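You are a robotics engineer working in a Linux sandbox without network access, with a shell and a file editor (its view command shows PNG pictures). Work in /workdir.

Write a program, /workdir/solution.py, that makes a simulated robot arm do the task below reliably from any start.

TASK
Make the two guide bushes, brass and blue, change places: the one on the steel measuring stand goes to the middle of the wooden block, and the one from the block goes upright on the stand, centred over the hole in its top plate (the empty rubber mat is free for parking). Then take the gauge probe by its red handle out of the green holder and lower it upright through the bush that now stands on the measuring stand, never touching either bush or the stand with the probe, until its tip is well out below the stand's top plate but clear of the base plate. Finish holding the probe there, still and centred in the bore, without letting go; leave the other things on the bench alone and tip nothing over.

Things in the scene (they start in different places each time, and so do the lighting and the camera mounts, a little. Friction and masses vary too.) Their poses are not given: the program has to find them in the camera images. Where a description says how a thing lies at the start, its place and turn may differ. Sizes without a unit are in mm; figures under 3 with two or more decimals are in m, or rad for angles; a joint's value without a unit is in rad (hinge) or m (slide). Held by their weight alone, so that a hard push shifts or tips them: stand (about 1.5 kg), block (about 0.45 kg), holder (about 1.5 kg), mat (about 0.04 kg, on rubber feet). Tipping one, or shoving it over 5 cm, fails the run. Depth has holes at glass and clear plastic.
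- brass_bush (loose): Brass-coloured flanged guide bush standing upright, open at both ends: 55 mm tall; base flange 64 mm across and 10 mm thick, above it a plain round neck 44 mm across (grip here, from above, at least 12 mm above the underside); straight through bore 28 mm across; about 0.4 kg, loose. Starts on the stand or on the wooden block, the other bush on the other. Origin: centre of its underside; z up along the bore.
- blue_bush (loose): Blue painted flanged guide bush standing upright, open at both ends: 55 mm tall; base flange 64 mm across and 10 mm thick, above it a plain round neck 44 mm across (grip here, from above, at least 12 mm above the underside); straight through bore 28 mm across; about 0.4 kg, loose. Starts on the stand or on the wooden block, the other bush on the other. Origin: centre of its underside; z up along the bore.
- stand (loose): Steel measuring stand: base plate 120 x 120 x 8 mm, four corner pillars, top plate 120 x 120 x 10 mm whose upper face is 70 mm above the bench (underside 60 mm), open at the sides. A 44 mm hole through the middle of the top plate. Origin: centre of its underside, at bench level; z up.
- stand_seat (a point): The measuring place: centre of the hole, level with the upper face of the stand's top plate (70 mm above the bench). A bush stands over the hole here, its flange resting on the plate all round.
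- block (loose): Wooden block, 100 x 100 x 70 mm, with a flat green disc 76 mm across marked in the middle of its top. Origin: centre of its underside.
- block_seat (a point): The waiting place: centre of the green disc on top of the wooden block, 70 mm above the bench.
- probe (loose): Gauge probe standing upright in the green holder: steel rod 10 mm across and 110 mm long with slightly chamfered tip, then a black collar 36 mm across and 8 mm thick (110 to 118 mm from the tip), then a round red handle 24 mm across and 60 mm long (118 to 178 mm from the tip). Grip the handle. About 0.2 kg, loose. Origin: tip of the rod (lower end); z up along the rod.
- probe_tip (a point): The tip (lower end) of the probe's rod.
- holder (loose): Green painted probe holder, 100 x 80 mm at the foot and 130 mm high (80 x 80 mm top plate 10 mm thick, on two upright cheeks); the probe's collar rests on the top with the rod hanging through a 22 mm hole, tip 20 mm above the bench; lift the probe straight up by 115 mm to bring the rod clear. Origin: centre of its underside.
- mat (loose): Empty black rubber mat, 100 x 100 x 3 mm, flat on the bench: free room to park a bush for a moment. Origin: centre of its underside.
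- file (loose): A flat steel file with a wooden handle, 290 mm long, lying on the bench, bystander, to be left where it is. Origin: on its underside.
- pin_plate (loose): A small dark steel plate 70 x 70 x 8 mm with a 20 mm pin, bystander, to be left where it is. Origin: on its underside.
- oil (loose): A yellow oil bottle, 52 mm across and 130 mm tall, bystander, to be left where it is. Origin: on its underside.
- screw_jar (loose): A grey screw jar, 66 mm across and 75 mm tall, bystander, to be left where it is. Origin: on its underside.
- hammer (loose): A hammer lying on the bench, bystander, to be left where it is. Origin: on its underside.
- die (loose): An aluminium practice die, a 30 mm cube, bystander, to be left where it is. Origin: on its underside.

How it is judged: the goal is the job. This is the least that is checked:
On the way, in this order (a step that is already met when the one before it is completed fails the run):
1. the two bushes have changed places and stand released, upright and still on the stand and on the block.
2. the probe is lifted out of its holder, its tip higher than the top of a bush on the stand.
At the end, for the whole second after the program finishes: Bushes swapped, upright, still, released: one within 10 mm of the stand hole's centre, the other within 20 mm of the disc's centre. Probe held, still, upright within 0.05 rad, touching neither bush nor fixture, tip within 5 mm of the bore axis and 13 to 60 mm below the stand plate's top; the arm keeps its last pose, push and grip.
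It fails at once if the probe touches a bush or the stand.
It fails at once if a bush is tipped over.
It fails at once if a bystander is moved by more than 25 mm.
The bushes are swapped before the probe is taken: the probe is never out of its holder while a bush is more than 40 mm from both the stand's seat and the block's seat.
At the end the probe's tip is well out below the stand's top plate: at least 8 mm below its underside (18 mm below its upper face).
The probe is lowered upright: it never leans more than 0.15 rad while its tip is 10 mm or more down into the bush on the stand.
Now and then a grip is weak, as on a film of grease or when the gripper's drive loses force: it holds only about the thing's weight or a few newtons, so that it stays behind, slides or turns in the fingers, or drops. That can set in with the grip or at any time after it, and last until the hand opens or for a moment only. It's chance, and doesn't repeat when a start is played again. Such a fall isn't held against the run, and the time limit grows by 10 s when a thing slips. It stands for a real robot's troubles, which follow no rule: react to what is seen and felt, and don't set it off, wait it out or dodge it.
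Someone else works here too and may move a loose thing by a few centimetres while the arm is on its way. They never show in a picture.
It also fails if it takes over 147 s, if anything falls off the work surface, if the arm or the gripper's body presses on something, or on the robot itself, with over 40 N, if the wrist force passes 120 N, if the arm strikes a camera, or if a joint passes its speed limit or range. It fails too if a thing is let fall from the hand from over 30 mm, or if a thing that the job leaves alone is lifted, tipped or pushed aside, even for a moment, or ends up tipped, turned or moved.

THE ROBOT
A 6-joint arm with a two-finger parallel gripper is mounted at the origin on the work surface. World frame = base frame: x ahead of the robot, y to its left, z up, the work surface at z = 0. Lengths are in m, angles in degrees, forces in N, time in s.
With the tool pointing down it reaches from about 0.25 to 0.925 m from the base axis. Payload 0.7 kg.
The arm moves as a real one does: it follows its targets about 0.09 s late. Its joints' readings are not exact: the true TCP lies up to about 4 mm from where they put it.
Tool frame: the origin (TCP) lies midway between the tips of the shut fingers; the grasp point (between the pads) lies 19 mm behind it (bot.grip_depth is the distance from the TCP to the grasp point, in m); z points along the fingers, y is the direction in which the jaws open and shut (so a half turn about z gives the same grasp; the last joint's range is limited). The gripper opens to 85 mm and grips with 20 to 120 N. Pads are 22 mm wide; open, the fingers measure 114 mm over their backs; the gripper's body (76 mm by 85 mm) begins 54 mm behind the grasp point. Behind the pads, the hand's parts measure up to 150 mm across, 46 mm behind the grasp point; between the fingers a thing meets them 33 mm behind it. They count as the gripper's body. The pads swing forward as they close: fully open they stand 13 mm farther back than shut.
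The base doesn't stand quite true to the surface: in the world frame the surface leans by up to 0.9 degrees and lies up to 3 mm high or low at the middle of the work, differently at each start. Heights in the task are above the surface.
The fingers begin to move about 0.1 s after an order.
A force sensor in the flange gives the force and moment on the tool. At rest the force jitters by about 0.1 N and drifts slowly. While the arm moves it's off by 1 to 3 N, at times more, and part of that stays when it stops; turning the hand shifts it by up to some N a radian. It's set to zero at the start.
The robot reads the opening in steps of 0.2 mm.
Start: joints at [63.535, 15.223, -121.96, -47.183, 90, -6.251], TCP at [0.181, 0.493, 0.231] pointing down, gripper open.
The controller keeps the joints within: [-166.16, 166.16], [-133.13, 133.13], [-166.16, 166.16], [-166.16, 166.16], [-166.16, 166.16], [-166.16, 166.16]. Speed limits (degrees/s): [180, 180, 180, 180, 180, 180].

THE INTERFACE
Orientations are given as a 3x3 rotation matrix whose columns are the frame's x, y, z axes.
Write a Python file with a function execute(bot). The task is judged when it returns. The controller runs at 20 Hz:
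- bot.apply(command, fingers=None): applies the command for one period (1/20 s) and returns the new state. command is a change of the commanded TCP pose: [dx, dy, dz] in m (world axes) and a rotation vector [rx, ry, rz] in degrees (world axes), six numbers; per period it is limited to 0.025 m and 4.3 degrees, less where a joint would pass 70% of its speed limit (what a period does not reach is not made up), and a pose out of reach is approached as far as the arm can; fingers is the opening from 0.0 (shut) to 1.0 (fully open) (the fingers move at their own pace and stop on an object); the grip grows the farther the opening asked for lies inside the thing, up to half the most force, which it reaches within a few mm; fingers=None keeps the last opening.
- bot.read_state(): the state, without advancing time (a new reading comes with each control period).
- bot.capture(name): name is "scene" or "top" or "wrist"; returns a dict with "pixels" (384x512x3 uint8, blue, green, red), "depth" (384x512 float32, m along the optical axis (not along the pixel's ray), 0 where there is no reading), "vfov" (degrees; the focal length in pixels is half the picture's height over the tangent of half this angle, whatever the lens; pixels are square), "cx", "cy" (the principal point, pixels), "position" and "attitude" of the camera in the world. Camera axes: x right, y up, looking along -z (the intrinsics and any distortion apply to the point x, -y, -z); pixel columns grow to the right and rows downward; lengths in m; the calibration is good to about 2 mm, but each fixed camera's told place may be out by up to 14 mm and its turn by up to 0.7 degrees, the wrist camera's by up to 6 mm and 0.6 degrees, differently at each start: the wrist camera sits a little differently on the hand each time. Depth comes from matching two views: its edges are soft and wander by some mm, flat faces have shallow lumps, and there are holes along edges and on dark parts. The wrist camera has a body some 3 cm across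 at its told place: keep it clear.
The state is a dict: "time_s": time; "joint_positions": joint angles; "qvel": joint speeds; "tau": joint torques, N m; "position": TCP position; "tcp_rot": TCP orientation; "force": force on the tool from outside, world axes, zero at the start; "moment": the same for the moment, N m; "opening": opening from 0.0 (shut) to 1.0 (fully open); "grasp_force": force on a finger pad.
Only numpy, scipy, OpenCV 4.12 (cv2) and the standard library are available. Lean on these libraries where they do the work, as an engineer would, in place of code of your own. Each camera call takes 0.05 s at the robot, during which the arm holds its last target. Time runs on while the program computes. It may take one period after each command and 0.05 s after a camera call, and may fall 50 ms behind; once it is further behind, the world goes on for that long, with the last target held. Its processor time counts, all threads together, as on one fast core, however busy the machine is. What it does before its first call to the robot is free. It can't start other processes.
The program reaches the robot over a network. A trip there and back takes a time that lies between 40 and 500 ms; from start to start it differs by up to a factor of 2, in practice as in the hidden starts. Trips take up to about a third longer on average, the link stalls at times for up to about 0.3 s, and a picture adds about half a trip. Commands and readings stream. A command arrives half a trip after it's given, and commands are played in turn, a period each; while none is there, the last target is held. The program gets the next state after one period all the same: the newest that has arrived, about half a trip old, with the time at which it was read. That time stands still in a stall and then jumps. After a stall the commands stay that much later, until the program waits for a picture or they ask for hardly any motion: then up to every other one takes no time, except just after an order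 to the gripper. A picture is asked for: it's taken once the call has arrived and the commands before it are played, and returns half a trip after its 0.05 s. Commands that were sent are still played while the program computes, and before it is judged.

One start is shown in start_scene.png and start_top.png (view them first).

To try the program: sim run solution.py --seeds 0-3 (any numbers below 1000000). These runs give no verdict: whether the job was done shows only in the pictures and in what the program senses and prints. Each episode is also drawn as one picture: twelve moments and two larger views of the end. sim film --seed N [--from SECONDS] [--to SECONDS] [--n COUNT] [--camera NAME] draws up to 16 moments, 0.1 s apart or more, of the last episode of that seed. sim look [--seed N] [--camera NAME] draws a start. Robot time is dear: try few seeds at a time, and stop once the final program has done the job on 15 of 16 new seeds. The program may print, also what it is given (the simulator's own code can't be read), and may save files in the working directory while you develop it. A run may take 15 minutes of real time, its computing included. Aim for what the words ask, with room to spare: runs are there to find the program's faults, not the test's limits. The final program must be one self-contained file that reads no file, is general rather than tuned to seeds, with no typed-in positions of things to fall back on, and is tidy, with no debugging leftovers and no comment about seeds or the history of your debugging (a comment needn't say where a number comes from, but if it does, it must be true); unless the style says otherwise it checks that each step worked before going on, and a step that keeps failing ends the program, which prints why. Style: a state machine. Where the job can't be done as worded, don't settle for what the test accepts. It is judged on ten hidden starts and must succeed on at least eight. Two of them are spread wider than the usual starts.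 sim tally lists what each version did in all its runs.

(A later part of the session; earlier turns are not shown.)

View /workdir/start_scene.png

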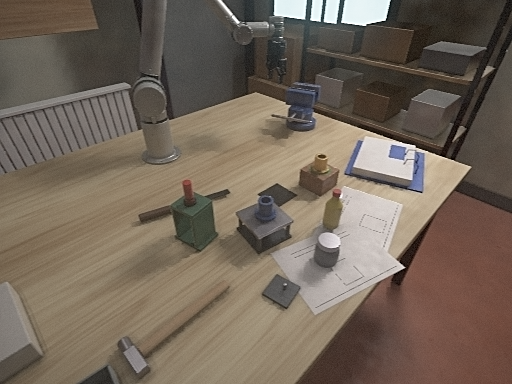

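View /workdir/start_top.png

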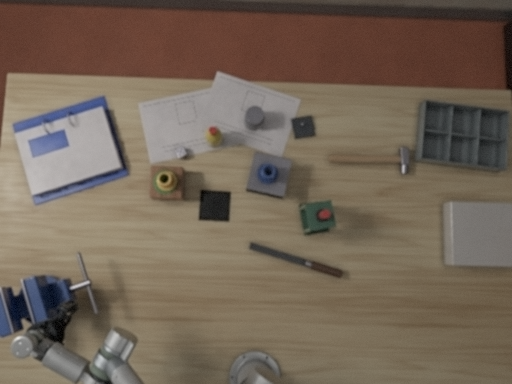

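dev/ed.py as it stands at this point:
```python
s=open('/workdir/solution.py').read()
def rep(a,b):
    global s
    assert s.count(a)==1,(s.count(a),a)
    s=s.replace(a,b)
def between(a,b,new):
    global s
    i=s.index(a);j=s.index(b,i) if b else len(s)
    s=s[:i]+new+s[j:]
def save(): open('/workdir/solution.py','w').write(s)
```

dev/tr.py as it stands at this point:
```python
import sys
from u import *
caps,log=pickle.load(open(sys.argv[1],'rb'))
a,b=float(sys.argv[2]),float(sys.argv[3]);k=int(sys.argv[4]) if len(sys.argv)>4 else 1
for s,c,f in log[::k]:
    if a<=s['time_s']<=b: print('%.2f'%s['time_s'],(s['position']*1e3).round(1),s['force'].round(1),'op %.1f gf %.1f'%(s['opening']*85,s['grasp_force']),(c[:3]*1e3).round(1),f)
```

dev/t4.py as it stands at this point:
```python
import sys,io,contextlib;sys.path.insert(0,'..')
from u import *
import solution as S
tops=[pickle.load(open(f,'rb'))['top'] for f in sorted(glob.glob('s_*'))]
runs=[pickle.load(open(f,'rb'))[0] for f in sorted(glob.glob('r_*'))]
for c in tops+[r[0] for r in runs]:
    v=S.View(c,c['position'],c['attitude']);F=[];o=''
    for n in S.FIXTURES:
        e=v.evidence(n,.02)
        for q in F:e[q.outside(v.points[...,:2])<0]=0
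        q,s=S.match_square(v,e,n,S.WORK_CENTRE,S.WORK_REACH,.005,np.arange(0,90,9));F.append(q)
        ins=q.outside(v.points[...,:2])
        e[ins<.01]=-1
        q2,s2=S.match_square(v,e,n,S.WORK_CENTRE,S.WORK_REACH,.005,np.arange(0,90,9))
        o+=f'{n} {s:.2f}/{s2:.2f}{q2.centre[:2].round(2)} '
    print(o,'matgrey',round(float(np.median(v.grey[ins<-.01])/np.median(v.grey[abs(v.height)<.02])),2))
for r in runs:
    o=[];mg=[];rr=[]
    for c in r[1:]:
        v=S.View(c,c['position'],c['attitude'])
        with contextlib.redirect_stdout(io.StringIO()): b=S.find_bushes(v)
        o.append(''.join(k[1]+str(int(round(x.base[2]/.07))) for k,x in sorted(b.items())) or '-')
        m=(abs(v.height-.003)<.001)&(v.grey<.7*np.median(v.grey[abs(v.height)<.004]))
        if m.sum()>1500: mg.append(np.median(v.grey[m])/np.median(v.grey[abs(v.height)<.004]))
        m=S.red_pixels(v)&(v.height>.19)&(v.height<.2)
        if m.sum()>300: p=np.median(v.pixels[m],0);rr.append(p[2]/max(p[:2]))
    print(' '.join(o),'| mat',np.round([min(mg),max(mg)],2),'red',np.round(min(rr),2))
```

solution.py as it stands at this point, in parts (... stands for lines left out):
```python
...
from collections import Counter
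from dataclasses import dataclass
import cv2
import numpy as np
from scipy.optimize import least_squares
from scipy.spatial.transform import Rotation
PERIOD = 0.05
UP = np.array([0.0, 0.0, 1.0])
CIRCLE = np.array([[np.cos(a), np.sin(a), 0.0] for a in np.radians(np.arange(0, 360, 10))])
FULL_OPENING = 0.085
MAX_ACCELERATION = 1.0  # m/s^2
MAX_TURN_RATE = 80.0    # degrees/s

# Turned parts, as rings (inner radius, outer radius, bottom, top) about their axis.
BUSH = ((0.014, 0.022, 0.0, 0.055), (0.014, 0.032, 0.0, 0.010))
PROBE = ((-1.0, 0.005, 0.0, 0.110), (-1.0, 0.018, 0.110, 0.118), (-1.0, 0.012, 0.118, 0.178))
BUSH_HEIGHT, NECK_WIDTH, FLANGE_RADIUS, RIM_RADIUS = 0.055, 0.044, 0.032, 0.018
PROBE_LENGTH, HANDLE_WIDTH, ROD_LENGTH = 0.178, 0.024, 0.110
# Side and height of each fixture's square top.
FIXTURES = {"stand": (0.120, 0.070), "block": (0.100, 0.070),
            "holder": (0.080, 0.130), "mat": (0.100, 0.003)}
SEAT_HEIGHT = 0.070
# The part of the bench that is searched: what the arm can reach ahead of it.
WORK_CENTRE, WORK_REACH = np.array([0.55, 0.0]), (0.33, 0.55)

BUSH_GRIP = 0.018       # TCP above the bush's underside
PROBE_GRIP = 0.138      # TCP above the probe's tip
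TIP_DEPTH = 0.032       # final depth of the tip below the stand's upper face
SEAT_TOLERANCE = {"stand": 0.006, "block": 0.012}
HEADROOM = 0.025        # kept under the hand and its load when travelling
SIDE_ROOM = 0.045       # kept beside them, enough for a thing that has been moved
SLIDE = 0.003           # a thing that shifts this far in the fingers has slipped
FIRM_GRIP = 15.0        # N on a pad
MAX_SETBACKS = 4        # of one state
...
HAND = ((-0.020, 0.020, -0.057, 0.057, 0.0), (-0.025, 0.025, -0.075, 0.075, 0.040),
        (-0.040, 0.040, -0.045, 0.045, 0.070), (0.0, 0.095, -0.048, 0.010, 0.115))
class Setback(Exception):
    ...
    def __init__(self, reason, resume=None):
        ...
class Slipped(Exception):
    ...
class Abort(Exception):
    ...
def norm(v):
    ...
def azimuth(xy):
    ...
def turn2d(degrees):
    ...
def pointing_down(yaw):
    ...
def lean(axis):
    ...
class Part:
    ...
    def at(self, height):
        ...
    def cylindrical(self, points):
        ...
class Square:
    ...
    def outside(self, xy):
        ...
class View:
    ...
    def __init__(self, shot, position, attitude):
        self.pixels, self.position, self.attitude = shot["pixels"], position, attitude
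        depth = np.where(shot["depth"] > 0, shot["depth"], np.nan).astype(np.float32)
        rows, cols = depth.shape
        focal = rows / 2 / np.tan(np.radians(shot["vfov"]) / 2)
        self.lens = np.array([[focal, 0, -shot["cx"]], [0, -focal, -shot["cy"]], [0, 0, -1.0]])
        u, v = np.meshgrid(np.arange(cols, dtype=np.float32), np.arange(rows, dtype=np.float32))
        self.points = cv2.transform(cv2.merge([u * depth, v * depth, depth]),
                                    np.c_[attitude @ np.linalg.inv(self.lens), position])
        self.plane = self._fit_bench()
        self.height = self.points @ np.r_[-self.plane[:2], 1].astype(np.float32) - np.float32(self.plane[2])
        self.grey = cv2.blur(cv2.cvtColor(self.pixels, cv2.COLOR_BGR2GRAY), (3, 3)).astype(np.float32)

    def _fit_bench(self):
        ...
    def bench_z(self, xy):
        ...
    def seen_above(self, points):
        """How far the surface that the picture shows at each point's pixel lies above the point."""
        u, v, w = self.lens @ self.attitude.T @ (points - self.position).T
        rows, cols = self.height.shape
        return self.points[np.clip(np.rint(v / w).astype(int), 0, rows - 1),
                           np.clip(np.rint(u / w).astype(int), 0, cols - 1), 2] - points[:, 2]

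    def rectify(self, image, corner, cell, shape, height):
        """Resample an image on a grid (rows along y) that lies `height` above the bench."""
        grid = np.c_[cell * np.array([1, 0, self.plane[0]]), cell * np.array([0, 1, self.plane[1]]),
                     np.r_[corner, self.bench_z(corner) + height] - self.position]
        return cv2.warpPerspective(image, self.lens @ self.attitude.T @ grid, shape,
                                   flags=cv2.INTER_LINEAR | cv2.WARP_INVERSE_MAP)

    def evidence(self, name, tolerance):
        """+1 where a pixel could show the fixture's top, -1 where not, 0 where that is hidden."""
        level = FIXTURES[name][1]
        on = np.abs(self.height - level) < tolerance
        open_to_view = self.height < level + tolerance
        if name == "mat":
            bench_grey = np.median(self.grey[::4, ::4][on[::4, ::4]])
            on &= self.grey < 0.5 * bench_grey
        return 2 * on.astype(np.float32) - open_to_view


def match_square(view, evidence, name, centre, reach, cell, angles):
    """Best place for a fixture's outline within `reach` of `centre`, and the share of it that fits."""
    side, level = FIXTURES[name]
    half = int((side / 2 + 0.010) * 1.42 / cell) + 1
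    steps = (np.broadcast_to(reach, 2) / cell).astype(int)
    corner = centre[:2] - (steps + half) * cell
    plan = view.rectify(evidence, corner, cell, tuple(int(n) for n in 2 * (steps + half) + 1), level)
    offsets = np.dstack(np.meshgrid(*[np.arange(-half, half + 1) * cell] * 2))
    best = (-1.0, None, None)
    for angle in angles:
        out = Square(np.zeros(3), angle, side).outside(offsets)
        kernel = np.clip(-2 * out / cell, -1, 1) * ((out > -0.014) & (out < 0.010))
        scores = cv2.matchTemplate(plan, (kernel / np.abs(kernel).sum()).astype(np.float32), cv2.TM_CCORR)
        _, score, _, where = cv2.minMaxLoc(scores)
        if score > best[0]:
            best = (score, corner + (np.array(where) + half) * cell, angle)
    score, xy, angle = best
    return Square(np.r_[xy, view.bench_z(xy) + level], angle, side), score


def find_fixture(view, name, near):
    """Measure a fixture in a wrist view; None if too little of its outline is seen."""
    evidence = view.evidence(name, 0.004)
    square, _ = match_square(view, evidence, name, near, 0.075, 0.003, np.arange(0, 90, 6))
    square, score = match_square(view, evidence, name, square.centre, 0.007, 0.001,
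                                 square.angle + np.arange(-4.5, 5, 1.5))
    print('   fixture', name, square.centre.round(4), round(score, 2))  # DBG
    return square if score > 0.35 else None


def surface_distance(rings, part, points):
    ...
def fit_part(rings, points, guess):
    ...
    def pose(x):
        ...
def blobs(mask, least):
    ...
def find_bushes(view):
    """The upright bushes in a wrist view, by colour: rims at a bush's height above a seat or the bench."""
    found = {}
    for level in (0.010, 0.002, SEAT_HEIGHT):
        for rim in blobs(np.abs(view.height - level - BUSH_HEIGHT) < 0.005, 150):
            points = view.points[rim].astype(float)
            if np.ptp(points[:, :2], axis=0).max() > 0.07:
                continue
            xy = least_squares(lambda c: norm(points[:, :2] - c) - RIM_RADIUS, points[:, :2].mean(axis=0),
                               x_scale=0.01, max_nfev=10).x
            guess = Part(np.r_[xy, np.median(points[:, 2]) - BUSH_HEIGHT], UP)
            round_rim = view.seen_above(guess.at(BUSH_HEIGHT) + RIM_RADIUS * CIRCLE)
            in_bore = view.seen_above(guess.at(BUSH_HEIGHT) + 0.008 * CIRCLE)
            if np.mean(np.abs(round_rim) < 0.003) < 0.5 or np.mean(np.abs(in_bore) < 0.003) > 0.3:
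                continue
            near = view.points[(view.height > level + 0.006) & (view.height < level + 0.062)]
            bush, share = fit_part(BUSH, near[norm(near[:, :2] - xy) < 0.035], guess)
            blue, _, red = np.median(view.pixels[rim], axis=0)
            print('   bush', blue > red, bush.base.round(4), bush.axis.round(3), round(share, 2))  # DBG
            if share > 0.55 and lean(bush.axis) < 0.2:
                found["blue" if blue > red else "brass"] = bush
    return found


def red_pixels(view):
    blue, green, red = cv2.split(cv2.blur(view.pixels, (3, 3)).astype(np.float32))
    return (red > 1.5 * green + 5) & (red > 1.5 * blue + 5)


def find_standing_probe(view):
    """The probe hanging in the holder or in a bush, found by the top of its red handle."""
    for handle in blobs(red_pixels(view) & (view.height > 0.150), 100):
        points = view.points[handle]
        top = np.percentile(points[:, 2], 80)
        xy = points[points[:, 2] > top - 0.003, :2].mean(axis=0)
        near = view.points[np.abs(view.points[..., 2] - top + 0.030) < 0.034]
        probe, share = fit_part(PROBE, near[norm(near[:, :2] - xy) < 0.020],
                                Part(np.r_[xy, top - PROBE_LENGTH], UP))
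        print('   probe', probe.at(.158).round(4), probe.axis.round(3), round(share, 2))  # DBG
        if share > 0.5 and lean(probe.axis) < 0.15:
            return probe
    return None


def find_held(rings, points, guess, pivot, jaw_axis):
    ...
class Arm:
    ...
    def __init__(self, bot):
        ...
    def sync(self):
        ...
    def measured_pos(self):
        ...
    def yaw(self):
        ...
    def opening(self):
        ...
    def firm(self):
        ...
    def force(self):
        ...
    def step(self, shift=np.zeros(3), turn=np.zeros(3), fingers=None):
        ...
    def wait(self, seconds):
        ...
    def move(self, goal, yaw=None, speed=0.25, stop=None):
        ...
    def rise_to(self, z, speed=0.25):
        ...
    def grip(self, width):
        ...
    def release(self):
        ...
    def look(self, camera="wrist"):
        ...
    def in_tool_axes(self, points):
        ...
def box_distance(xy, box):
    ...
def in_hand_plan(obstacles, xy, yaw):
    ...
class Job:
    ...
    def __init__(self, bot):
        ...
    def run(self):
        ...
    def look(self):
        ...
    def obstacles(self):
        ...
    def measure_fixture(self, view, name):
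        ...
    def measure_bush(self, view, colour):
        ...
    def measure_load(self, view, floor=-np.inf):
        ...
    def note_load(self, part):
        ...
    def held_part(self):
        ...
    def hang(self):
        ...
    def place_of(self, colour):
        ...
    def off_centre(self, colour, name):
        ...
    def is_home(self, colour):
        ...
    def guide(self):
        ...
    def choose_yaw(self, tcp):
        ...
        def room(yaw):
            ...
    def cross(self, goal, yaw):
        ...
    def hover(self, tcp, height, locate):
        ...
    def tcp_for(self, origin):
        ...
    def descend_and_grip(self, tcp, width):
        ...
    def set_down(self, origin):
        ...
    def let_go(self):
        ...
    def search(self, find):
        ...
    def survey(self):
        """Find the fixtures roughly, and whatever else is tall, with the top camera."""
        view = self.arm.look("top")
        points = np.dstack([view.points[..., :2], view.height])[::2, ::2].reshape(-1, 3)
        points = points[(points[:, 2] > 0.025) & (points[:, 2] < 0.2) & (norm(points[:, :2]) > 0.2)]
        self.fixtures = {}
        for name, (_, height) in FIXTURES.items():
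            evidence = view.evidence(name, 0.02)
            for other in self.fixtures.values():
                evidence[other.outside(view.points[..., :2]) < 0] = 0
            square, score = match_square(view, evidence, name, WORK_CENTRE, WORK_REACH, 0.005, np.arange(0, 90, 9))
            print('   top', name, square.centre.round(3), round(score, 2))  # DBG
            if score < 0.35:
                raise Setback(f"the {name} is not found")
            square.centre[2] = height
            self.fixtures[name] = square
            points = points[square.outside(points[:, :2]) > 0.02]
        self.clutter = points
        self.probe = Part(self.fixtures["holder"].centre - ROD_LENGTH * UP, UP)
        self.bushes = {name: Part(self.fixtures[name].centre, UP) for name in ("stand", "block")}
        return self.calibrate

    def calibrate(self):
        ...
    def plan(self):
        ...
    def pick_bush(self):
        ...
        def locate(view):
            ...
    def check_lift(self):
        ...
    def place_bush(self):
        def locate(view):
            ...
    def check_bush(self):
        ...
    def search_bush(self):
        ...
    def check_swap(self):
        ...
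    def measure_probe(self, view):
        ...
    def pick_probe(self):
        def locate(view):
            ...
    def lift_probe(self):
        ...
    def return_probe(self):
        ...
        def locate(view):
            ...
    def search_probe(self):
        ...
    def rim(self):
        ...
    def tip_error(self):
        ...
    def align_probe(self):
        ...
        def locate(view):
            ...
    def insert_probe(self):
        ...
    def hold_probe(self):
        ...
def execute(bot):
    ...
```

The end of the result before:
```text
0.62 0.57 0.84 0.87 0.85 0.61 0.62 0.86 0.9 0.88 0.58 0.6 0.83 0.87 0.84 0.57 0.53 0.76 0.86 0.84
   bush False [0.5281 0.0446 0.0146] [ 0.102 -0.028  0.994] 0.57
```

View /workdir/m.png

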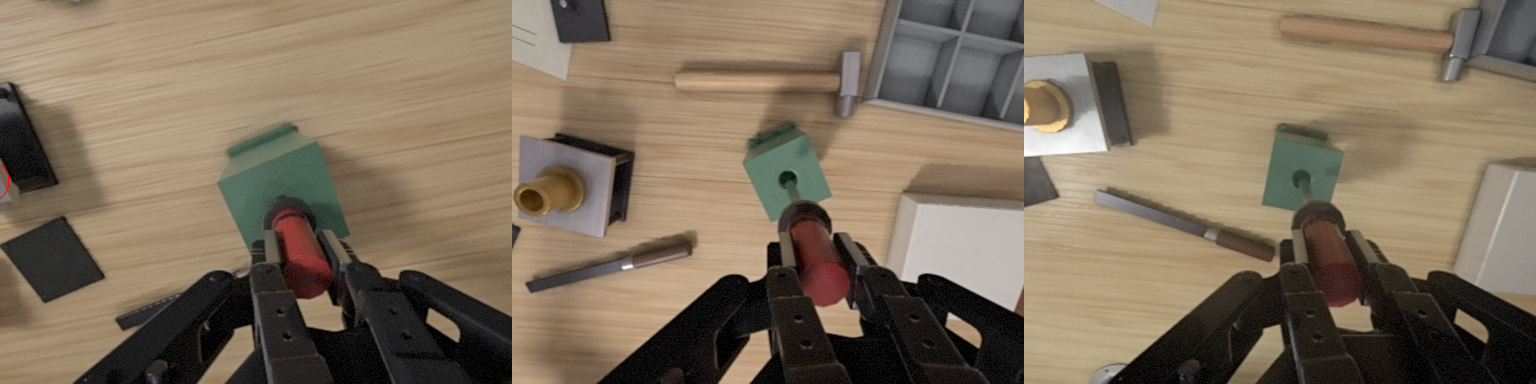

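```bash
cd /workdir; PYTHONPATH=dev python3 - <<'E'
from ed import *
between('''        u, v, w = self.lens @''','''    def rectify''','''        u, v, w = (self.lens @ self.attitude.T @ (points - self.position).T).astype(np.float32)
        seen = cv2.remap(self.points, u / w, v / w, cv2.INTER_NEAREST, borderValue=(np.nan,) * 3)
        return seen.reshape(-1, 3)[:, 2] - points[:, 2]

''')
rep('''        self.grey = cv2.blur(cv2.cvtColor(self.pixels, cv2.COLOR_BGR2GRAY), (3, 3)).astype(np.float32)
''','')
between('''    def evidence(self''','''def match_square''','''    def channels(self):
        """Smoothed blue, green and red."""
        return cv2.split(cv2.blur(self.pixels, (3, 3)).astype(np.float32))

    def evidence(self, name, tolerance):
        """+1 where a pixel could show the fixture's top, -1 where not, 0 where that is hidden."""
        level = FIXTURES[name][1]
        on = np.abs(self.height - level) < tolerance
        blue, green, red = self.channels()
        if name == "holder":
            on &= green > blue
        if name == "mat":
            # Black, or grey in glare; a shadow on the bench keeps the wood's colour.
            brightness, warmth = green / np.median(green[on]), (red - blue) / (red + 1)
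            mat = (brightness < 0.4) | ((brightness < 0.65) & (warmth < 0.5 * np.median(warmth[on])))
            if tolerance < 0.01:
                mat |= cv2.medianBlur(np.nan_to_num(self.height), 5) > 0.6 * level
            on &= mat
        return 2 * on.astype(np.float32) - (self.height < level + tolerance)


''')
between('def red_pixels','def find_standing_probe','')
rep('''    for handle in blobs(red_pixels(view) & (view.height > 0.150), 100):''','''    blue, green, red = view.channels()
    for handle in blobs((red > 1.3 * np.maximum(blue, green) + 5) & (view.height > 0.150), 100):''')
rep('''FIXTURES = {"stand": (0.120, 0.070), "block": (0.100, 0.070),
            "holder": (0.080, 0.130), "mat": (0.100, 0.003)}''','''FIXTURES = {"holder": (0.080, 0.130), "stand": (0.120, 0.070),
            "block": (0.100, 0.070), "mat": (0.100, 0.003)}''')
rep('''evidence[other.outside(view.points[..., :2]) < 0] = 0''','''evidence[other.outside(view.points[..., :2]) < 0.015] = 0''')
rep('''    found = {}
''','''    found = []
''')
rep('''            if share > 0.55 and lean(bush.axis) < 0.2:
                found["blue" if blue > red else "brass"] = bush
    return found
''','''            if share > 0.6 and lean(bush.axis) < 0.2:
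                found.append((share, "blue" if blue > red else "brass", bush))
    return {colour: bush for _, colour, bush in sorted(found, key=lambda entry: entry[0])}
''')
save()
E
cd dev; sed -i 's/outside(v.points\[...,:2\])<0\]/outside(v.points[...,:2])<0.015]/; s/,.matgrey.*$/)/' t4.py; python3 - <<'E'
s=open('t4.py').read()
s=s[:s.index("        m=(abs(v.height-.003)")]+"    print(' '.join(o))\n"
s+='''
for r in runs:
    v=S.View(r[0],r[0]['position'],r[0]['attitude']);q,_=S.match_square(v,v.evidence('mat',.02),'mat',S.WORK_CENTRE,S.WORK_REACH,.005,np.arange(0,90,9))
    for c in r[1:]:
        if np.linalg.norm(c['s']['position'][:2]-q.centre[:2])<.04: S.find_fixture(S.View(c,c['position'],c['attitude']),'mat',q.centre)
'''
open('t4.py','w').write(s)
E
python3 t4.py | sed 's/   fixture mat//' | cut -c1-140; cd ..; rm pics/look*; for s in $(seq 100 119); do sim look --seed $s --camera top >/dev/null; done; python3 -c "
import cv2,numpy as np,glob,os
im=[cv2.imread(f)[50:330,90:470] for f in sorted(glob.glob('pics/look*'),key=os.path.getmtime)]
cv2.imwrite('m.png',np.vstack([np.hstack(im[i:i+4]) for i in range(0,20,4)]))"
```

View /workdir/m.png

```text
holder 0.55/0.21[0.22 0.55] stand 0.72/0.35[ 0.42 -0.21] block 0.77/0.34[0.74 0.05] mat 0.69/0.38[0.68 0.5 ] 
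holder 0.53/0.18[0.3  0.53] stand 0.61/0.31[0.6  0.24] block 0.83/0.38[ 0.42 -0.32] mat 0.66/0.45[0.64 0.51] 
holder 0.64/0.18[0.22 0.54] stand 0.69/0.31[0.5 0.2] block 0.75/0.33[0.76 0.  ] mat 0.63/0.43[0.83 0.55] 
holder 0.55/0.19[ 0.46 -0.24] stand 0.68/0.29[0.44 0.22] block 0.78/0.36[ 0.48 -0.26] mat 0.63/0.38[0.66 0.48] 
holder 0.64/0.20[0.22 0.54] stand 0.68/0.33[ 0.43 -0.23] block 0.73/0.35[ 0.79 -0.07] mat 0.65/0.43[0.66 0.49] 
holder 0.59/0.19[0.76 0.2 ] stand 0.71/0.30[0.56 0.22] block 0.76/0.34[ 0.76 -0.02] mat 0.61/0.43[0.83 0.54] 
holder 0.60/0.19[0.36 0.19] stand 0.73/0.37[0.47 0.36] block 0.73/0.35[ 0.82 -0.07] mat 0.64/0.38[ 0.76 -0.18] 
holder 0.68/0.18[ 0.61 -0.4 ] stand 0.82/0.31[0.53 0.24] block 0.77/0.34[0.72 0.06] mat 0.54/0.42[0.65 0.48] 
holder 0.62/0.21[0.34 0.54] stand 0.65/0.35[0.56 0.4 ] block 0.72/0.34[ 0.55 -0.27] mat 0.55/0.43[0.67 0.5 ] 
l1 l1 l1 l1 - - l0 r1 r1 - l0 l0 l0r1 l0 - - - l1 - - - l1 l1 l1 l1 -
l1 l1 l1 l1 - - - l0 r1 - - l0r1 l0 l0 - l0 - - l1r1 l1r1 - - - l1r1 l1r1 l1r1 r1 r1
r1 r1 r1 r1 - - - r0 l1 - r0 l1r0 r0 r0 - - r1 l1r1 - - - l1r1 l1r1 l1r1 l1r1 - -
r1 r1 r1 r1 - - - r0 l1 l1 - r0 l1r0 r0 r0 - - r1 l1r1 - - - l1r1 l1r1 l1r1 l1r1 r1 - -
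r1 r1 r1 r1 r1 - - - r0 l1r0 l1 - r0 l1 r0 r0 - - r1 l1r1 - - r1 r1 r1 r1 r1 r1
r1 r1 r1 r1 - - - r0 l1 l1 l1r0 l1r0 r0 - l1 r0 r0 - - r1 l1r1 - - - - r1 r1 r1 - r1
 [0.412  0.073  0.0013] 0.55
 [0.413 0.073 0.001] 0.87
 [0.413 0.074 0.001] 0.87
 [0.413  0.074  0.0013] 0.6
 [ 0.51    0.066  -0.0006] 0.6
 [ 5.1e-01  6.6e-02 -3.0e-04] 0.56
 [ 5.1e-01  6.6e-02 -5.0e-04] 0.85
 [ 0.51    0.066  -0.0008] 0.91
 [ 5.1e-01  6.6e-02 -5.0e-04] 0.85
 [ 5.1e-01  6.7e-02 -3.0e-04] 0.59
 [ 5.1e-01  6.7e-02 -5.0e-04] 0.86
 [ 5.11e-01  6.70e-02 -3.00e-04] 0.56
 [0.383 0.188 0.004] 0.59
 [0.384  0.188  0.0047] 0.6
 [0.384  0.188  0.0044] 0.84
 [0.381  0.184  0.0038] 0.89
 [0.381  0.184  0.0044] 0.86
 [0.381  0.185  0.0047] 0.59
 [0.37   0.207  0.0053] 0.61
 [0.371  0.207  0.0061] 0.62
 [0.371  0.207  0.0056] 0.87
 [0.37   0.202  0.0047] 0.92
 [0.37   0.203  0.0055] 0.89
 [0.369  0.203  0.0059] 0.6
 [0.43   0.104  0.0117] 0.61
 [0.431  0.103  0.0119] 0.56
 [0.43   0.103  0.0117] 0.84
 [0.432  0.104  0.0115] 0.89
 [0.432  0.104  0.0117] 0.85
 [0.431  0.104  0.0119] 0.62
 [0.451 0.152 0.004] 0.6
 [0.451  0.152  0.0044] 0.63
 [0.451  0.152  0.0043] 0.87
 [0.455  0.154  0.0039] 0.9
 [0.455  0.153  0.0043] 0.87
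 [0.455  0.153  0.0045] 0.6
```

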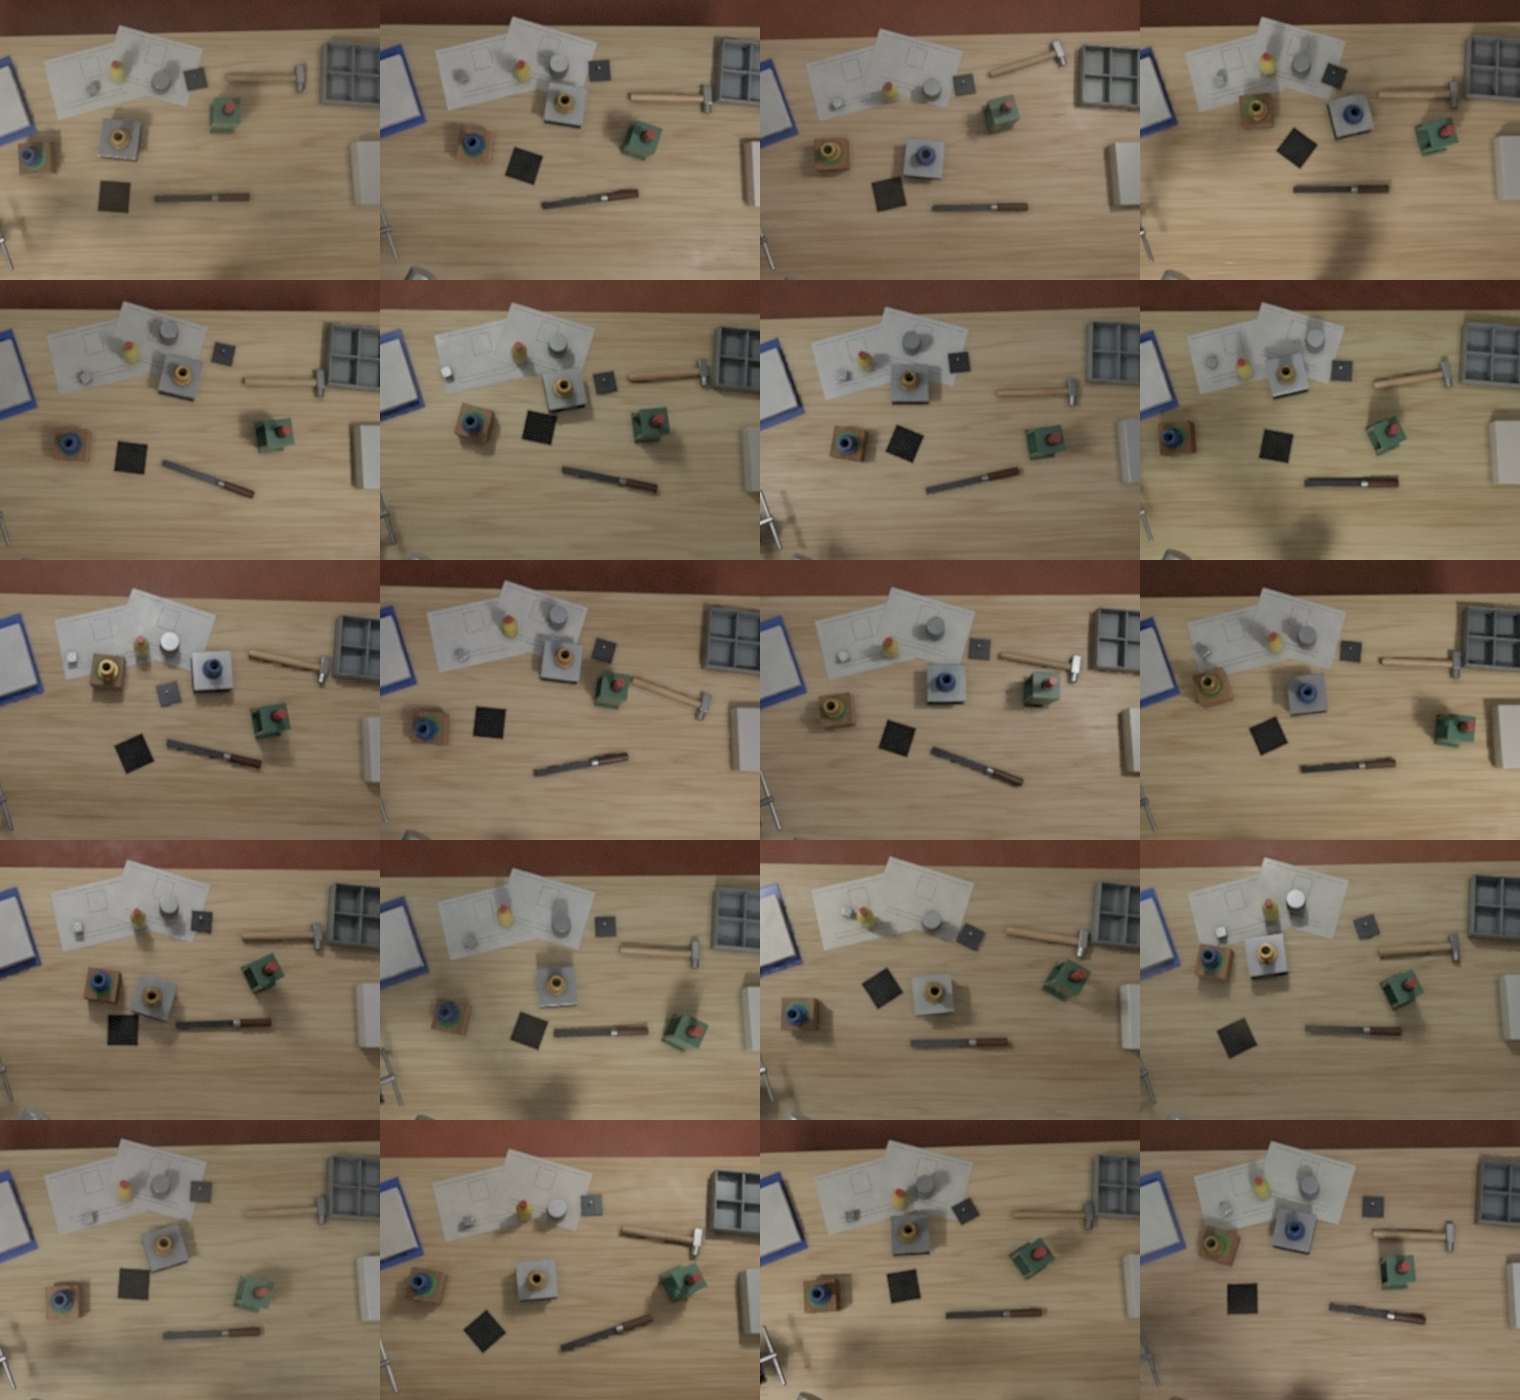

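```bash
cd /workdir; PYTHONPATH=dev python3 - <<'E'
from ed import *
between('''    def evidence(self''','''def match_square''','''    def evidence(self, name, close_up):
        """+1 where a pixel could show the fixture's top, -1 where not, 0 where that is hidden."""
        level, tolerance = FIXTURES[name][1], 0.004 if close_up else 0.02
        on = np.abs(self.height - level) < tolerance
        unhidden = self.height < level + tolerance
        blue, green, _ = self.channels()
        if name == "holder":
            on &= green > blue
        elif name == "mat" and close_up:
            raised = cv2.medianBlur(np.nan_to_num(self.height), 5) > 0.6 * level
            on &= raised | (green < 0.4 * np.median(green[on]))
        elif name == "mat":
            on &= green < 0.58 * np.median(green[on])
            unhidden = np.isfinite(self.height)
        return 2 * on.astype(np.float32) - unhidden


''')
rep('view.evidence(name, 0.004)','view.evidence(name, close_up=True)')
rep('view.evidence(name, 0.02)','view.evidence(name, close_up=False)')
save()
E
cd dev; sed -i "s/evidence(n,.02)/evidence(n,False)/; s/evidence('mat',.02)/evidence('mat',False)/" t4.py; python3 t4.py | head -9 | sed 's/.*mat/mat/'
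cat > fa.py <<'E'

# faults: bush dropped in mid carry; stale places; fake probe slide at the top of the lift
_n={'cross':0,'ml':0}
_pb=Job.place_bush
def place_bush(self):
    _n['cross']+=1
    self.fixtures[self.target].centre=self.fixtures[self.target].centre+np.r_[turn2d(100*_n['cross'])@[.045,0],0]
    if _n['cross']==2:
        st=self.arm.step;k=[0];p0=self.arm.pos[:2].copy();D=norm(self.fixtures[self.target].centre[:2]-p0)
        def step(shift=np.zeros(3),turn=np.zeros(3),fingers=None):
            if norm(self.arm.pos[:2]-p0)>D*.35 and k[0]<6:
                k[0]+=1; fingers=.62 if k[0]<6 else 0.
            st(shift,turn,fingers)
        self.arm.step=step
    return _pb(self)
Job.place_bush=place_bush
_ml=Job.measure_load
def ml(self,v,f):
    r=_ml(self,v,f)
    if not self.colour:
        _n['ml']+=1
        if _n['ml']==2: return .01
    return r
Job.measure_load=ml
E
cat > fb.py <<'E'

# faults: stale places of things to pick; probe let slide onto the bush
_n={'a':0,'h':0,'p':0,'k':0}
_pk=Job.pick_bush
def pick_bush(self):
    _n['k']+=1;d=np.r_[turn2d(130*_n['k'])@[.045,0],0];pl=self.place_of(self.colour)
    self.bushes[self.colour].base=self.bushes[self.colour].base+d
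    if pl:self.fixtures[pl].centre=self.fixtures[pl].centre+d
    return _pk(self)
Job.pick_bush=pick_bush
_al=Job.align_probe
def align_probe(self):
    if not _n['a']:
        _n['a']=1;d=np.array([.035,.03,0]);self.bushes[self.guide].base=self.bushes[self.guide].base+d;self.fixtures['stand'].centre=self.fixtures['stand'].centre+d
    return _al(self)
Job.align_probe=align_probe
_ho=Job.hold_probe
def hold_probe(self):
    if not _n['h']:
        _n['h']=1;a=self.arm;a.move(self.tcp_for(self.rim()-.08*UP),speed=.04);a.step(fingers=.36);a.wait(.4);a.step(fingers=0.)
    return _ho(self)
Job.hold_probe=hold_probe
E
cd ..; cat solution.py dev/tail.py dev/fa.py > dev/recA.py;cat solution.py dev/tail.py dev/fb.py > dev/recB.py; sim run dev/recA.py --seeds 109 > dev/oA.txt;  sim run dev/recB.py --seeds 112 > dev/oB.txt; cat dev/oA.txt dev/oB.txt | grep -vE '^ {7}(bush|held|probe) '
```

```text
mat 0.84/0.37[ 0.27 -0.32] 
mat 0.82/0.49[ 0.73 -0.54] 
mat 0.79/0.44[ 0.81 -0.09] 
mat 0.80/0.40[ 0.77 -0.13] 
mat 0.80/0.42[ 0.7  -0.19] 
mat 0.79/0.42[ 0.74 -0.18] 
mat 0.85/0.41[ 0.72 -0.15] 
mat 0.84/0.42[ 0.8  -0.12] 
mat 0.77/0.39[ 0.82 -0.13] 
seed 109: ran (118.7 s, 2.07 s of it while the program computed)
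  peaks (forces smoothed over 0.04 s; joint_speed as a share of its limit): {'wrist_N': 10.23, 'joint_speed': 0.51}
  printed:
       0.0 s  survey
       top holder [ 0.6   -0.22   0.138] 0.63
       top stand [ 0.685 -0.06   0.075] 0.78
       top block [0.465 0.345 0.065] 0.93
       top mat [0.495 0.165 0.002] 0.91
       0.8 s  calibrate
       calib [-0.21  0.77] [0.22 0.33] [ 0.4627  0.3758  0.0008 -0.0047] 0.0002
       9.0 s  plan
       9.0 s  pick_bush
       fixture block [0.4702 0.3691 0.0715] 0.79
      13.4 s  check_lift
      14.4 s  place_bush
       fixture mat [0.4972 0.1883 0.0047] 0.68
       fixture mat [0.4972 0.1883 0.005 ] 0.61
      22.1 s  check_bush
       fixture mat [0.4972 0.1883 0.0049] 0.84
              blue bush on the mat, 1.2 mm off centre
      23.8 s  plan
      23.8 s  pick_bush
       fixture stand [ 0.694  -0.037   0.0721] 0.79
       fixture stand [ 0.694  -0.038   0.0721] 0.85
      32.1 s  check_lift
      33.2 s  place_bush
              place_bush: the fingers have closed on nothing
      35.5 s  search_bush
      39.7 s  plan
      39.7 s  pick_bush
      44.9 s  check_lift
      46.0 s  place_bush
       fixture block [0.4704 0.3667 0.0716] 0.68
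       fixture block [0.4704 0.3677 0.0715] 0.57
      54.3 s  check_bush
       fixture block [0.4704 0.3687 0.0715] 0.81
              brass bush on the block, 0.3 mm off centre
      55.9 s  plan
      55.9 s  pick_bush
       fixture mat [0.4972 0.1883 0.0047] 0.87
       fixture mat [0.4972 0.1883 0.0049] 0.82
      63.3 s  check_lift
      64.4 s  place_bush
       fixture stand [ 0.6955 -0.0361  0.072 ] 0.41
       fixture stand [ 0.6935 -0.0381  0.072 ] 0.58
      73.1 s  check_bush
       fixture stand [ 0.6935 -0.0381  0.072 ] 0.81
              blue bush on the stand, 0.9 mm off centre
      74.8 s  plan
      74.8 s  check_swap
       fixture stand [ 0.6945 -0.0371  0.0718] 0.63
       fixture block [0.4724 0.3687 0.0716] 0.76
      78.2 s  pick_probe
       fixture holder [ 0.605  -0.196   0.1316] 0.8
       fixture holder [ 0.605  -0.195   0.1316] 0.79
      86.1 s  lift_probe
              lift_probe: the probe slid in the fingers
      89.9 s  return_probe
       fixture holder [ 0.604  -0.196   0.1316] 0.68
      96.9 s  pick_probe
       fixture holder [ 0.604  -0.195   0.1316] 0.78
     101.5 s  lift_probe
     105.2 s  align_probe
       fixture stand [ 0.6955 -0.0391  0.0718] 0.67
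       fixture stand [ 0.6935 -0.0391  0.0719] 0.67
     110.2 s  insert_probe
     112.9 s  hold_probe
              tip 1.3 mm off the axis, 31.9 mm deep, leaning 0.010 rad
              tip 1.3 mm off the axis, 31.9 mm deep, leaning 0.014 rad
    Done: bushes swapped, probe held in the bore.
    /workdir/dev/r_218749913.pkl
seed 109 drawn, picture: /workdir/pics/film_13_109.png
1 run
seed 112: ran (103.45 s, 2.15 s of it while the program computed)
  peaks (forces smoothed over 0.04 s; joint_speed as a share of its limit): {'wrist_N': 24.93, 'joint_speed': 0.44}
  printed:
       0.0 s  survey
       top holder [ 0.59  -0.26   0.136] 0.58
       top stand [0.51  0.07  0.074] 0.74
       top block [0.545 0.235 0.074] 0.81
       top mat [0.41  0.17  0.005] 0.83
       0.8 s  calibrate
       calib [-0.44  0.35] [ 0.09 -0.04] [ 5.487e-01  2.218e-01  5.000e-04 -3.500e-03] 0.0001
       9.5 s  plan
       9.5 s  pick_bush
       fixture block [0.5447 0.2195 0.0649] 0.84
       fixture block [0.5437 0.2195 0.0649] 0.81
      15.5 s  check_lift
              check_lift: the bush slid in the fingers
      17.6 s  pick_bush
       fixture block [0.5439 0.2192 0.0649] 0.83
       fixture block [0.5429 0.2192 0.0649] 0.81
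      25.2 s  check_lift
      26.2 s  place_bush
       fixture mat [ 0.405   0.155  -0.0021] 0.55
       fixture mat [ 0.405   0.155  -0.0016] 0.53
      34.1 s  check_bush
       fixture mat [ 0.405   0.155  -0.0018] 0.82
              blue bush on the mat, 0.5 mm off centre
      35.7 s  plan
      35.7 s  pick_bush
       fixture stand [0.507  0.0555 0.065 ] 0.71
       fixture stand [0.506  0.0565 0.065 ] 0.81
      43.0 s  check_lift
      43.9 s  place_bush
       fixture block [0.5439 0.2202 0.0649] 0.55
      49.4 s  check_bush
       fixture block [0.5429 0.2192 0.0649] 0.79
              brass bush on the block, 1.1 mm off centre
      51.0 s  plan
      51.0 s  pick_bush
       fixture mat [ 0.4047  0.1554 -0.0021] 0.85
       fixture mat [ 0.4047  0.1554 -0.0018] 0.84
      58.0 s  check_lift
      59.0 s  place_bush
       fixture stand [0.505  0.0555 0.0651] 0.59
      64.8 s  check_bush
       fixture stand [0.506  0.0565 0.065 ] 0.8
              blue bush on the stand, 1.2 mm off centre
      66.3 s  plan
      66.3 s  check_swap
       fixture stand [0.506  0.0555 0.0649] 0.82
       fixture block [0.5419 0.2192 0.0649] 0.78
      68.8 s  pick_probe
       fixture holder [ 0.588  -0.281   0.1251] 0.76
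       fixture holder [ 0.587  -0.281   0.1252] 0.78
      76.6 s  lift_probe
      80.2 s  align_probe
       fixture stand [0.505  0.0565 0.065 ] 0.63
       fixture stand [0.505  0.0545 0.065 ] 0.66
       fixture stand [0.505  0.0555 0.0649] 0.66
      87.5 s  insert_probe
      90.1 s  hold_probe
              tip 8.0 mm off the axis, 54.7 mm deep, leaning 0.034 rad
              hold_probe: the probe has slid down onto the bush
      94.6 s  pick_probe
       fixture holder [ 0.505  -0.199   0.1249] 0.02
      99.0 s  hold_probe
              tip 2.4 mm off the axis, 32.0 mm deep, leaning 0.006 rad
              tip 2.2 mm off the axis, 32.0 mm deep, leaning 0.003 rad
    Done: bushes swapped, probe held in the bore.
    /workdir/dev/r_219206644.pkl
seed 112 drawn, picture: /workdir/pics/film_14_112.png
1 run
```

```bash
cd /workdir; sed -n '/15.5 s/,/25.2 s/p;/80.2 s/,$p' dev/oB.txt; sed -n '/101.5 s/,$p' dev/oA.txt | grep held; cd dev; python3 tr.py r_219206644.pkl 14.5 18 3;python3 tr.py r_219206644.pkl 91 94.6 3;  cd ..; sim film --seed 109 --from 33 --to 38 --n 8
```

View /workdir/pics/film_14_112.png

```text
      15.5 s  check_lift
       held [-0.      0.0003 -0.0255] [-0.004  0.002  1.   ] 0.96 5595
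              check_lift: the bush slid in the fingers
      17.6 s  pick_bush
       bush True [0.5492 0.2223 0.0642] [-0.003 -0.003  1.   ] 0.91
       fixture block [0.5439 0.2192 0.0649] 0.83
       bush True [0.5495 0.2218 0.0643] [0.002 0.004 1.   ] 0.92
       fixture block [0.5429 0.2192 0.0649] 0.81
      25.2 s  check_lift
      80.2 s  align_probe
       held [0.0007 0.0008 0.001 ] [-0.002 -0.003  1.   ] 0.97 4243
       bush False [0.5429 0.219  0.064 ] [-0.007  0.003  1.   ] 0.83
       bush True [0.506  0.0553 0.0643] [0.    0.004 1.   ] 0.77
       fixture stand [0.505  0.0565 0.065 ] 0.63
       held [-0.0005 -0.0008 -0.0011] [0.002 0.005 1.   ] 0.96 4283
       bush False [0.5426 0.2193 0.0637] [-0.014  0.016  1.   ] 0.87
       bush True [0.5061 0.0557 0.064 ] [-0.008  0.003  1.   ] 0.75
       fixture stand [0.505  0.0545 0.065 ] 0.66
       held [-0.0006 -0.0009  0.0001] [0.005 0.008 1.   ] 0.96 4307
       bush False [0.5426 0.2197 0.0642] [0.003 0.005 1.   ] 0.87
       bush True [0.5058 0.0554 0.0641] [ 0.002 -0.008  1.   ] 0.78
       fixture stand [0.505  0.0555 0.0649] 0.66
      87.5 s  insert_probe
       held [0.0004 0.0012 0.    ] [0.002 0.001 1.   ] 0.95 4260
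      90.1 s  hold_probe
       held [ 0.0071 -0.0001 -0.0232] [-0.034  0.001  0.999] 0.96 3266
              tip 8.0 mm off the axis, 54.7 mm deep, leaning 0.034 rad
              hold_probe: the probe has slid down onto the bush
      94.6 s  pick_probe
       fixture holder [ 0.505  -0.199   0.1249] 0.02
       probe [0.5095 0.0536 0.1672] [-0.01  -0.002  1.   ] 0.95
      99.0 s  hold_probe
       held [-0.0028 -0.0002 -0.0008] [ 0.005 -0.003  1.   ] 0.96 4145
              tip 2.4 mm off the axis, 32.0 mm deep, leaning 0.006 rad
       held [ 0.0002  0.0003 -0.    ] [0.003 0.    1.   ] 0.97 4163
              tip 2.2 mm off the axis, 32.0 mm deep, leaning 0.003 rad
    Done: bushes swapped, probe held in the bore.
    /workdir/dev/r_219206644.pkl
seed 112 drawn, picture: /workdir/pics/film_14_112.png
1 run
       held [-0.002   0.0003 -0.0007] [-0.006  0.001  1.   ] 0.96 4034
       held [-0.0002 -0.0017  0.0005] [-0.005  0.003  1.   ] 0.95 4163
       held [ 0.0002  0.0012 -0.0001] [-0.003  0.003  1.   ] 0.96 4172
       held [ 0.0007 -0.0006  0.0001] [-0.008  0.006  1.   ] 0.96 4166
       held [ 0.0003 -0.0006 -0.0001] [-0.009  0.009  1.   ] 0.96 4018
       held [-0.      0.0012  0.    ] [-0.01   0.002  1.   ] 0.96 3990
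       held [ 0.0008 -0.0002  0.    ] [-0.014  0.002  1.   ] 0.96 4037
    Done: bushes swapped, probe held in the bore.
14.53 [548.7 222.6  85.5] [-0.7 -1.5  0.2] op 85.0 gf 0.0 [0. 0. 0.] None
14.68 [548.8 222.6  85.3] [-0.8 -1.5  0.4] op 75.2 gf 0.0 [0. 0. 0.] None
14.83 [548.8 222.6  85.3] [-0.6 -1.8  0.4] op 53.8 gf 0.0 [0. 0. 0.] None
14.98 [549.2 222.7  85.7] [-2.2 -2.4  5.6] op 42.8 gf 60.3 [0. 0. 0.] None
15.13 [549.2 222.7  85.6] [-0.6 -0.9 -0.1] op 42.3 gf 32.8 [-0.  0.  1.] None
15.28 [549.2 222.7  85.6] [-0.8 -2.2 -0.6] op 42.3 gf 14.9 [-0.   0.   4.8] None
15.43 [549.2 222.7  85.6] [-0.1 -2.   0.2] op 42.5 gf 14.3 [-0.   0.   2.7] None
15.58 [549.  222.7  85.5] [ 0.9 -1.   2.2] op 42.5 gf 14.3 [0. 0. 0.] None
15.73 [546.  221.8  87.4] [-0.  -2.3 -2.3] op 42.5 gf 13.2 [0. 0. 0.] None
16.57 [548.6 222.5 110.6] [-1.4 -2.8 -1.5] op 42.0 gf 14.4 [ 0.2 -0.6  0.4] None
16.72 [548.6 222.6 110.7] [-1.5 -2.6 -1.1] op 42.0 gf 14.4 [0. 0. 0.] None
16.87 [548.6 222.6 110.7] [-1.6 -2.9 -1.4] op 42.0 gf 14.4 [0. 0. 0.] 1.0
17.02 [548.6 222.6 110.7] [-1.6 -2.6 -1.1] op 42.0 gf 14.4 [0. 0. 0.] None
17.17 [548.9 222.6 110.8] [-1.7 -2.9 -0.3] op 42.0 gf 14.5 [0. 0. 0.] None
17.32 [548.9 222.6 110.8] [-1.9 -1.7 -0.5] op 42.0 gf 14.5 [0. 0. 0.] None
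17.47 [549.3 221.9 110.9] [-0.9 -1.9 -0.1] op 60.1 gf 0.0 [0. 0. 0.] None
17.62 [549.4 221.5 110.8] [-0.7 -2.  -0.2] op 80.6 gf 0.0 [-0.   0.   1.2] None
17.77 [549.5 221.4 111.2] [-0.6 -1.8 -0.2] op 85.0 gf 0.0 [-0.   0.   6.3] None
17.92 [549.6 221.4 111.4] [-0.7 -2.6 -0.1] op 85.0 gf 0.0 [-0.   0.   5.2] None
91.03 [505.8  57.4 220.9] [ 0.7 -1.2 -1. ] op 22.5 gf 58.9 [-0.  -0.1 -2. ] None
91.18 [505.7  57.3 216.6] [-0.8 -1.4 -1.7] op 22.5 gf 58.9 [-0.  -0.1 -1.9] None
91.33 [505.7  57.3 211.3] [-0.  -2.4 -0.9] op 22.5 gf 58.9 [-0.  -0.1 -1.7] None
91.48 [505.7  57.3 205.6] [ 0.2 -0.7 -1.6] op 22.5 gf 58.9 [-0.  -0.1 -1.5] None
91.63 [505.6  57.3 199.7] [ 0.5 -0.6 -1.2] op 22.5 gf 58.9 [-0.  -0.  -1.1] None
91.78 [505.7  56.5 194.1] [-1.  -0.8 -1.5] op 22.5 gf 58.9 [-0.  -0.  -0.6] None
91.93 [505.7  56.  189. ] [ 0.5 -1.7 -1.8] op 22.5 gf 58.9 [-0.  -0.  -0.1] None
92.08 [505.7  55.7 185. ] [ 0.5 -1.3 -1.4] op 22.5 gf 58.9 [0. 0. 0.] None
92.23 [505.7  55.6 182.3] [ 0.7 -0.7 -1.5] op 22.5 gf 58.9 [0. 0. 0.] None
92.38 [505.7  55.5 180.9] [ 0.3 -1.4 -2.3] op 22.5 gf 58.9 [0. 0. 0.] None
92.53 [505.9  55.5 181. ] [ 0.6 -1.2  0.2] op 30.3 gf 0.0 [ 0.  -0.  -1.3] None
92.68 [505.9  55.4 181. ] [ 0.4 -0.9  0.3] op 30.5 gf 0.0 [ 0.  -0.  -1.3] None
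92.83 [505.9  55.4 181. ] [ 0.5 -0.9  0.2] op 30.5 gf 0.0 [0. 0. 0.] None
92.98 [506.3  55.4 181.1] [-1.5 -1.8 11.2] op 21.4 gf 41.8 [0. 0. 0.] None
93.82 [506.1  55.4 174.2] [ 1.4 -0.6  2.9] op 22.5 gf 27.6 [0. 0. 0.] None
93.97 [505.9  55.4 174. ] [ 1.5 -0.5  3. ] op 22.5 gf 27.6 [0. 0. 0.] None
94.12 [505.8  55.4 173.8] [ 1.1 -0.9  2.5] op 22.5 gf 27.6 [0. 0. 0.] None
94.27 [505.5  55.4 173.6] [ 0.4 -1.9  0.4] op 26.1 gf 0.0 [0. 0. 0.] None
94.42 [504.7  55.4 172.9] [ 0.4 -1.5  0.4] op 48.2 gf 0.0 [0. 0. 0.] None
94.57 [504.7  55.5 172.9] [ 0.6 -1.6  0.3] op 69.8 gf 0.0 [0. 0. 0.] None
picture: /workdir/pics/part_0_109.png
```

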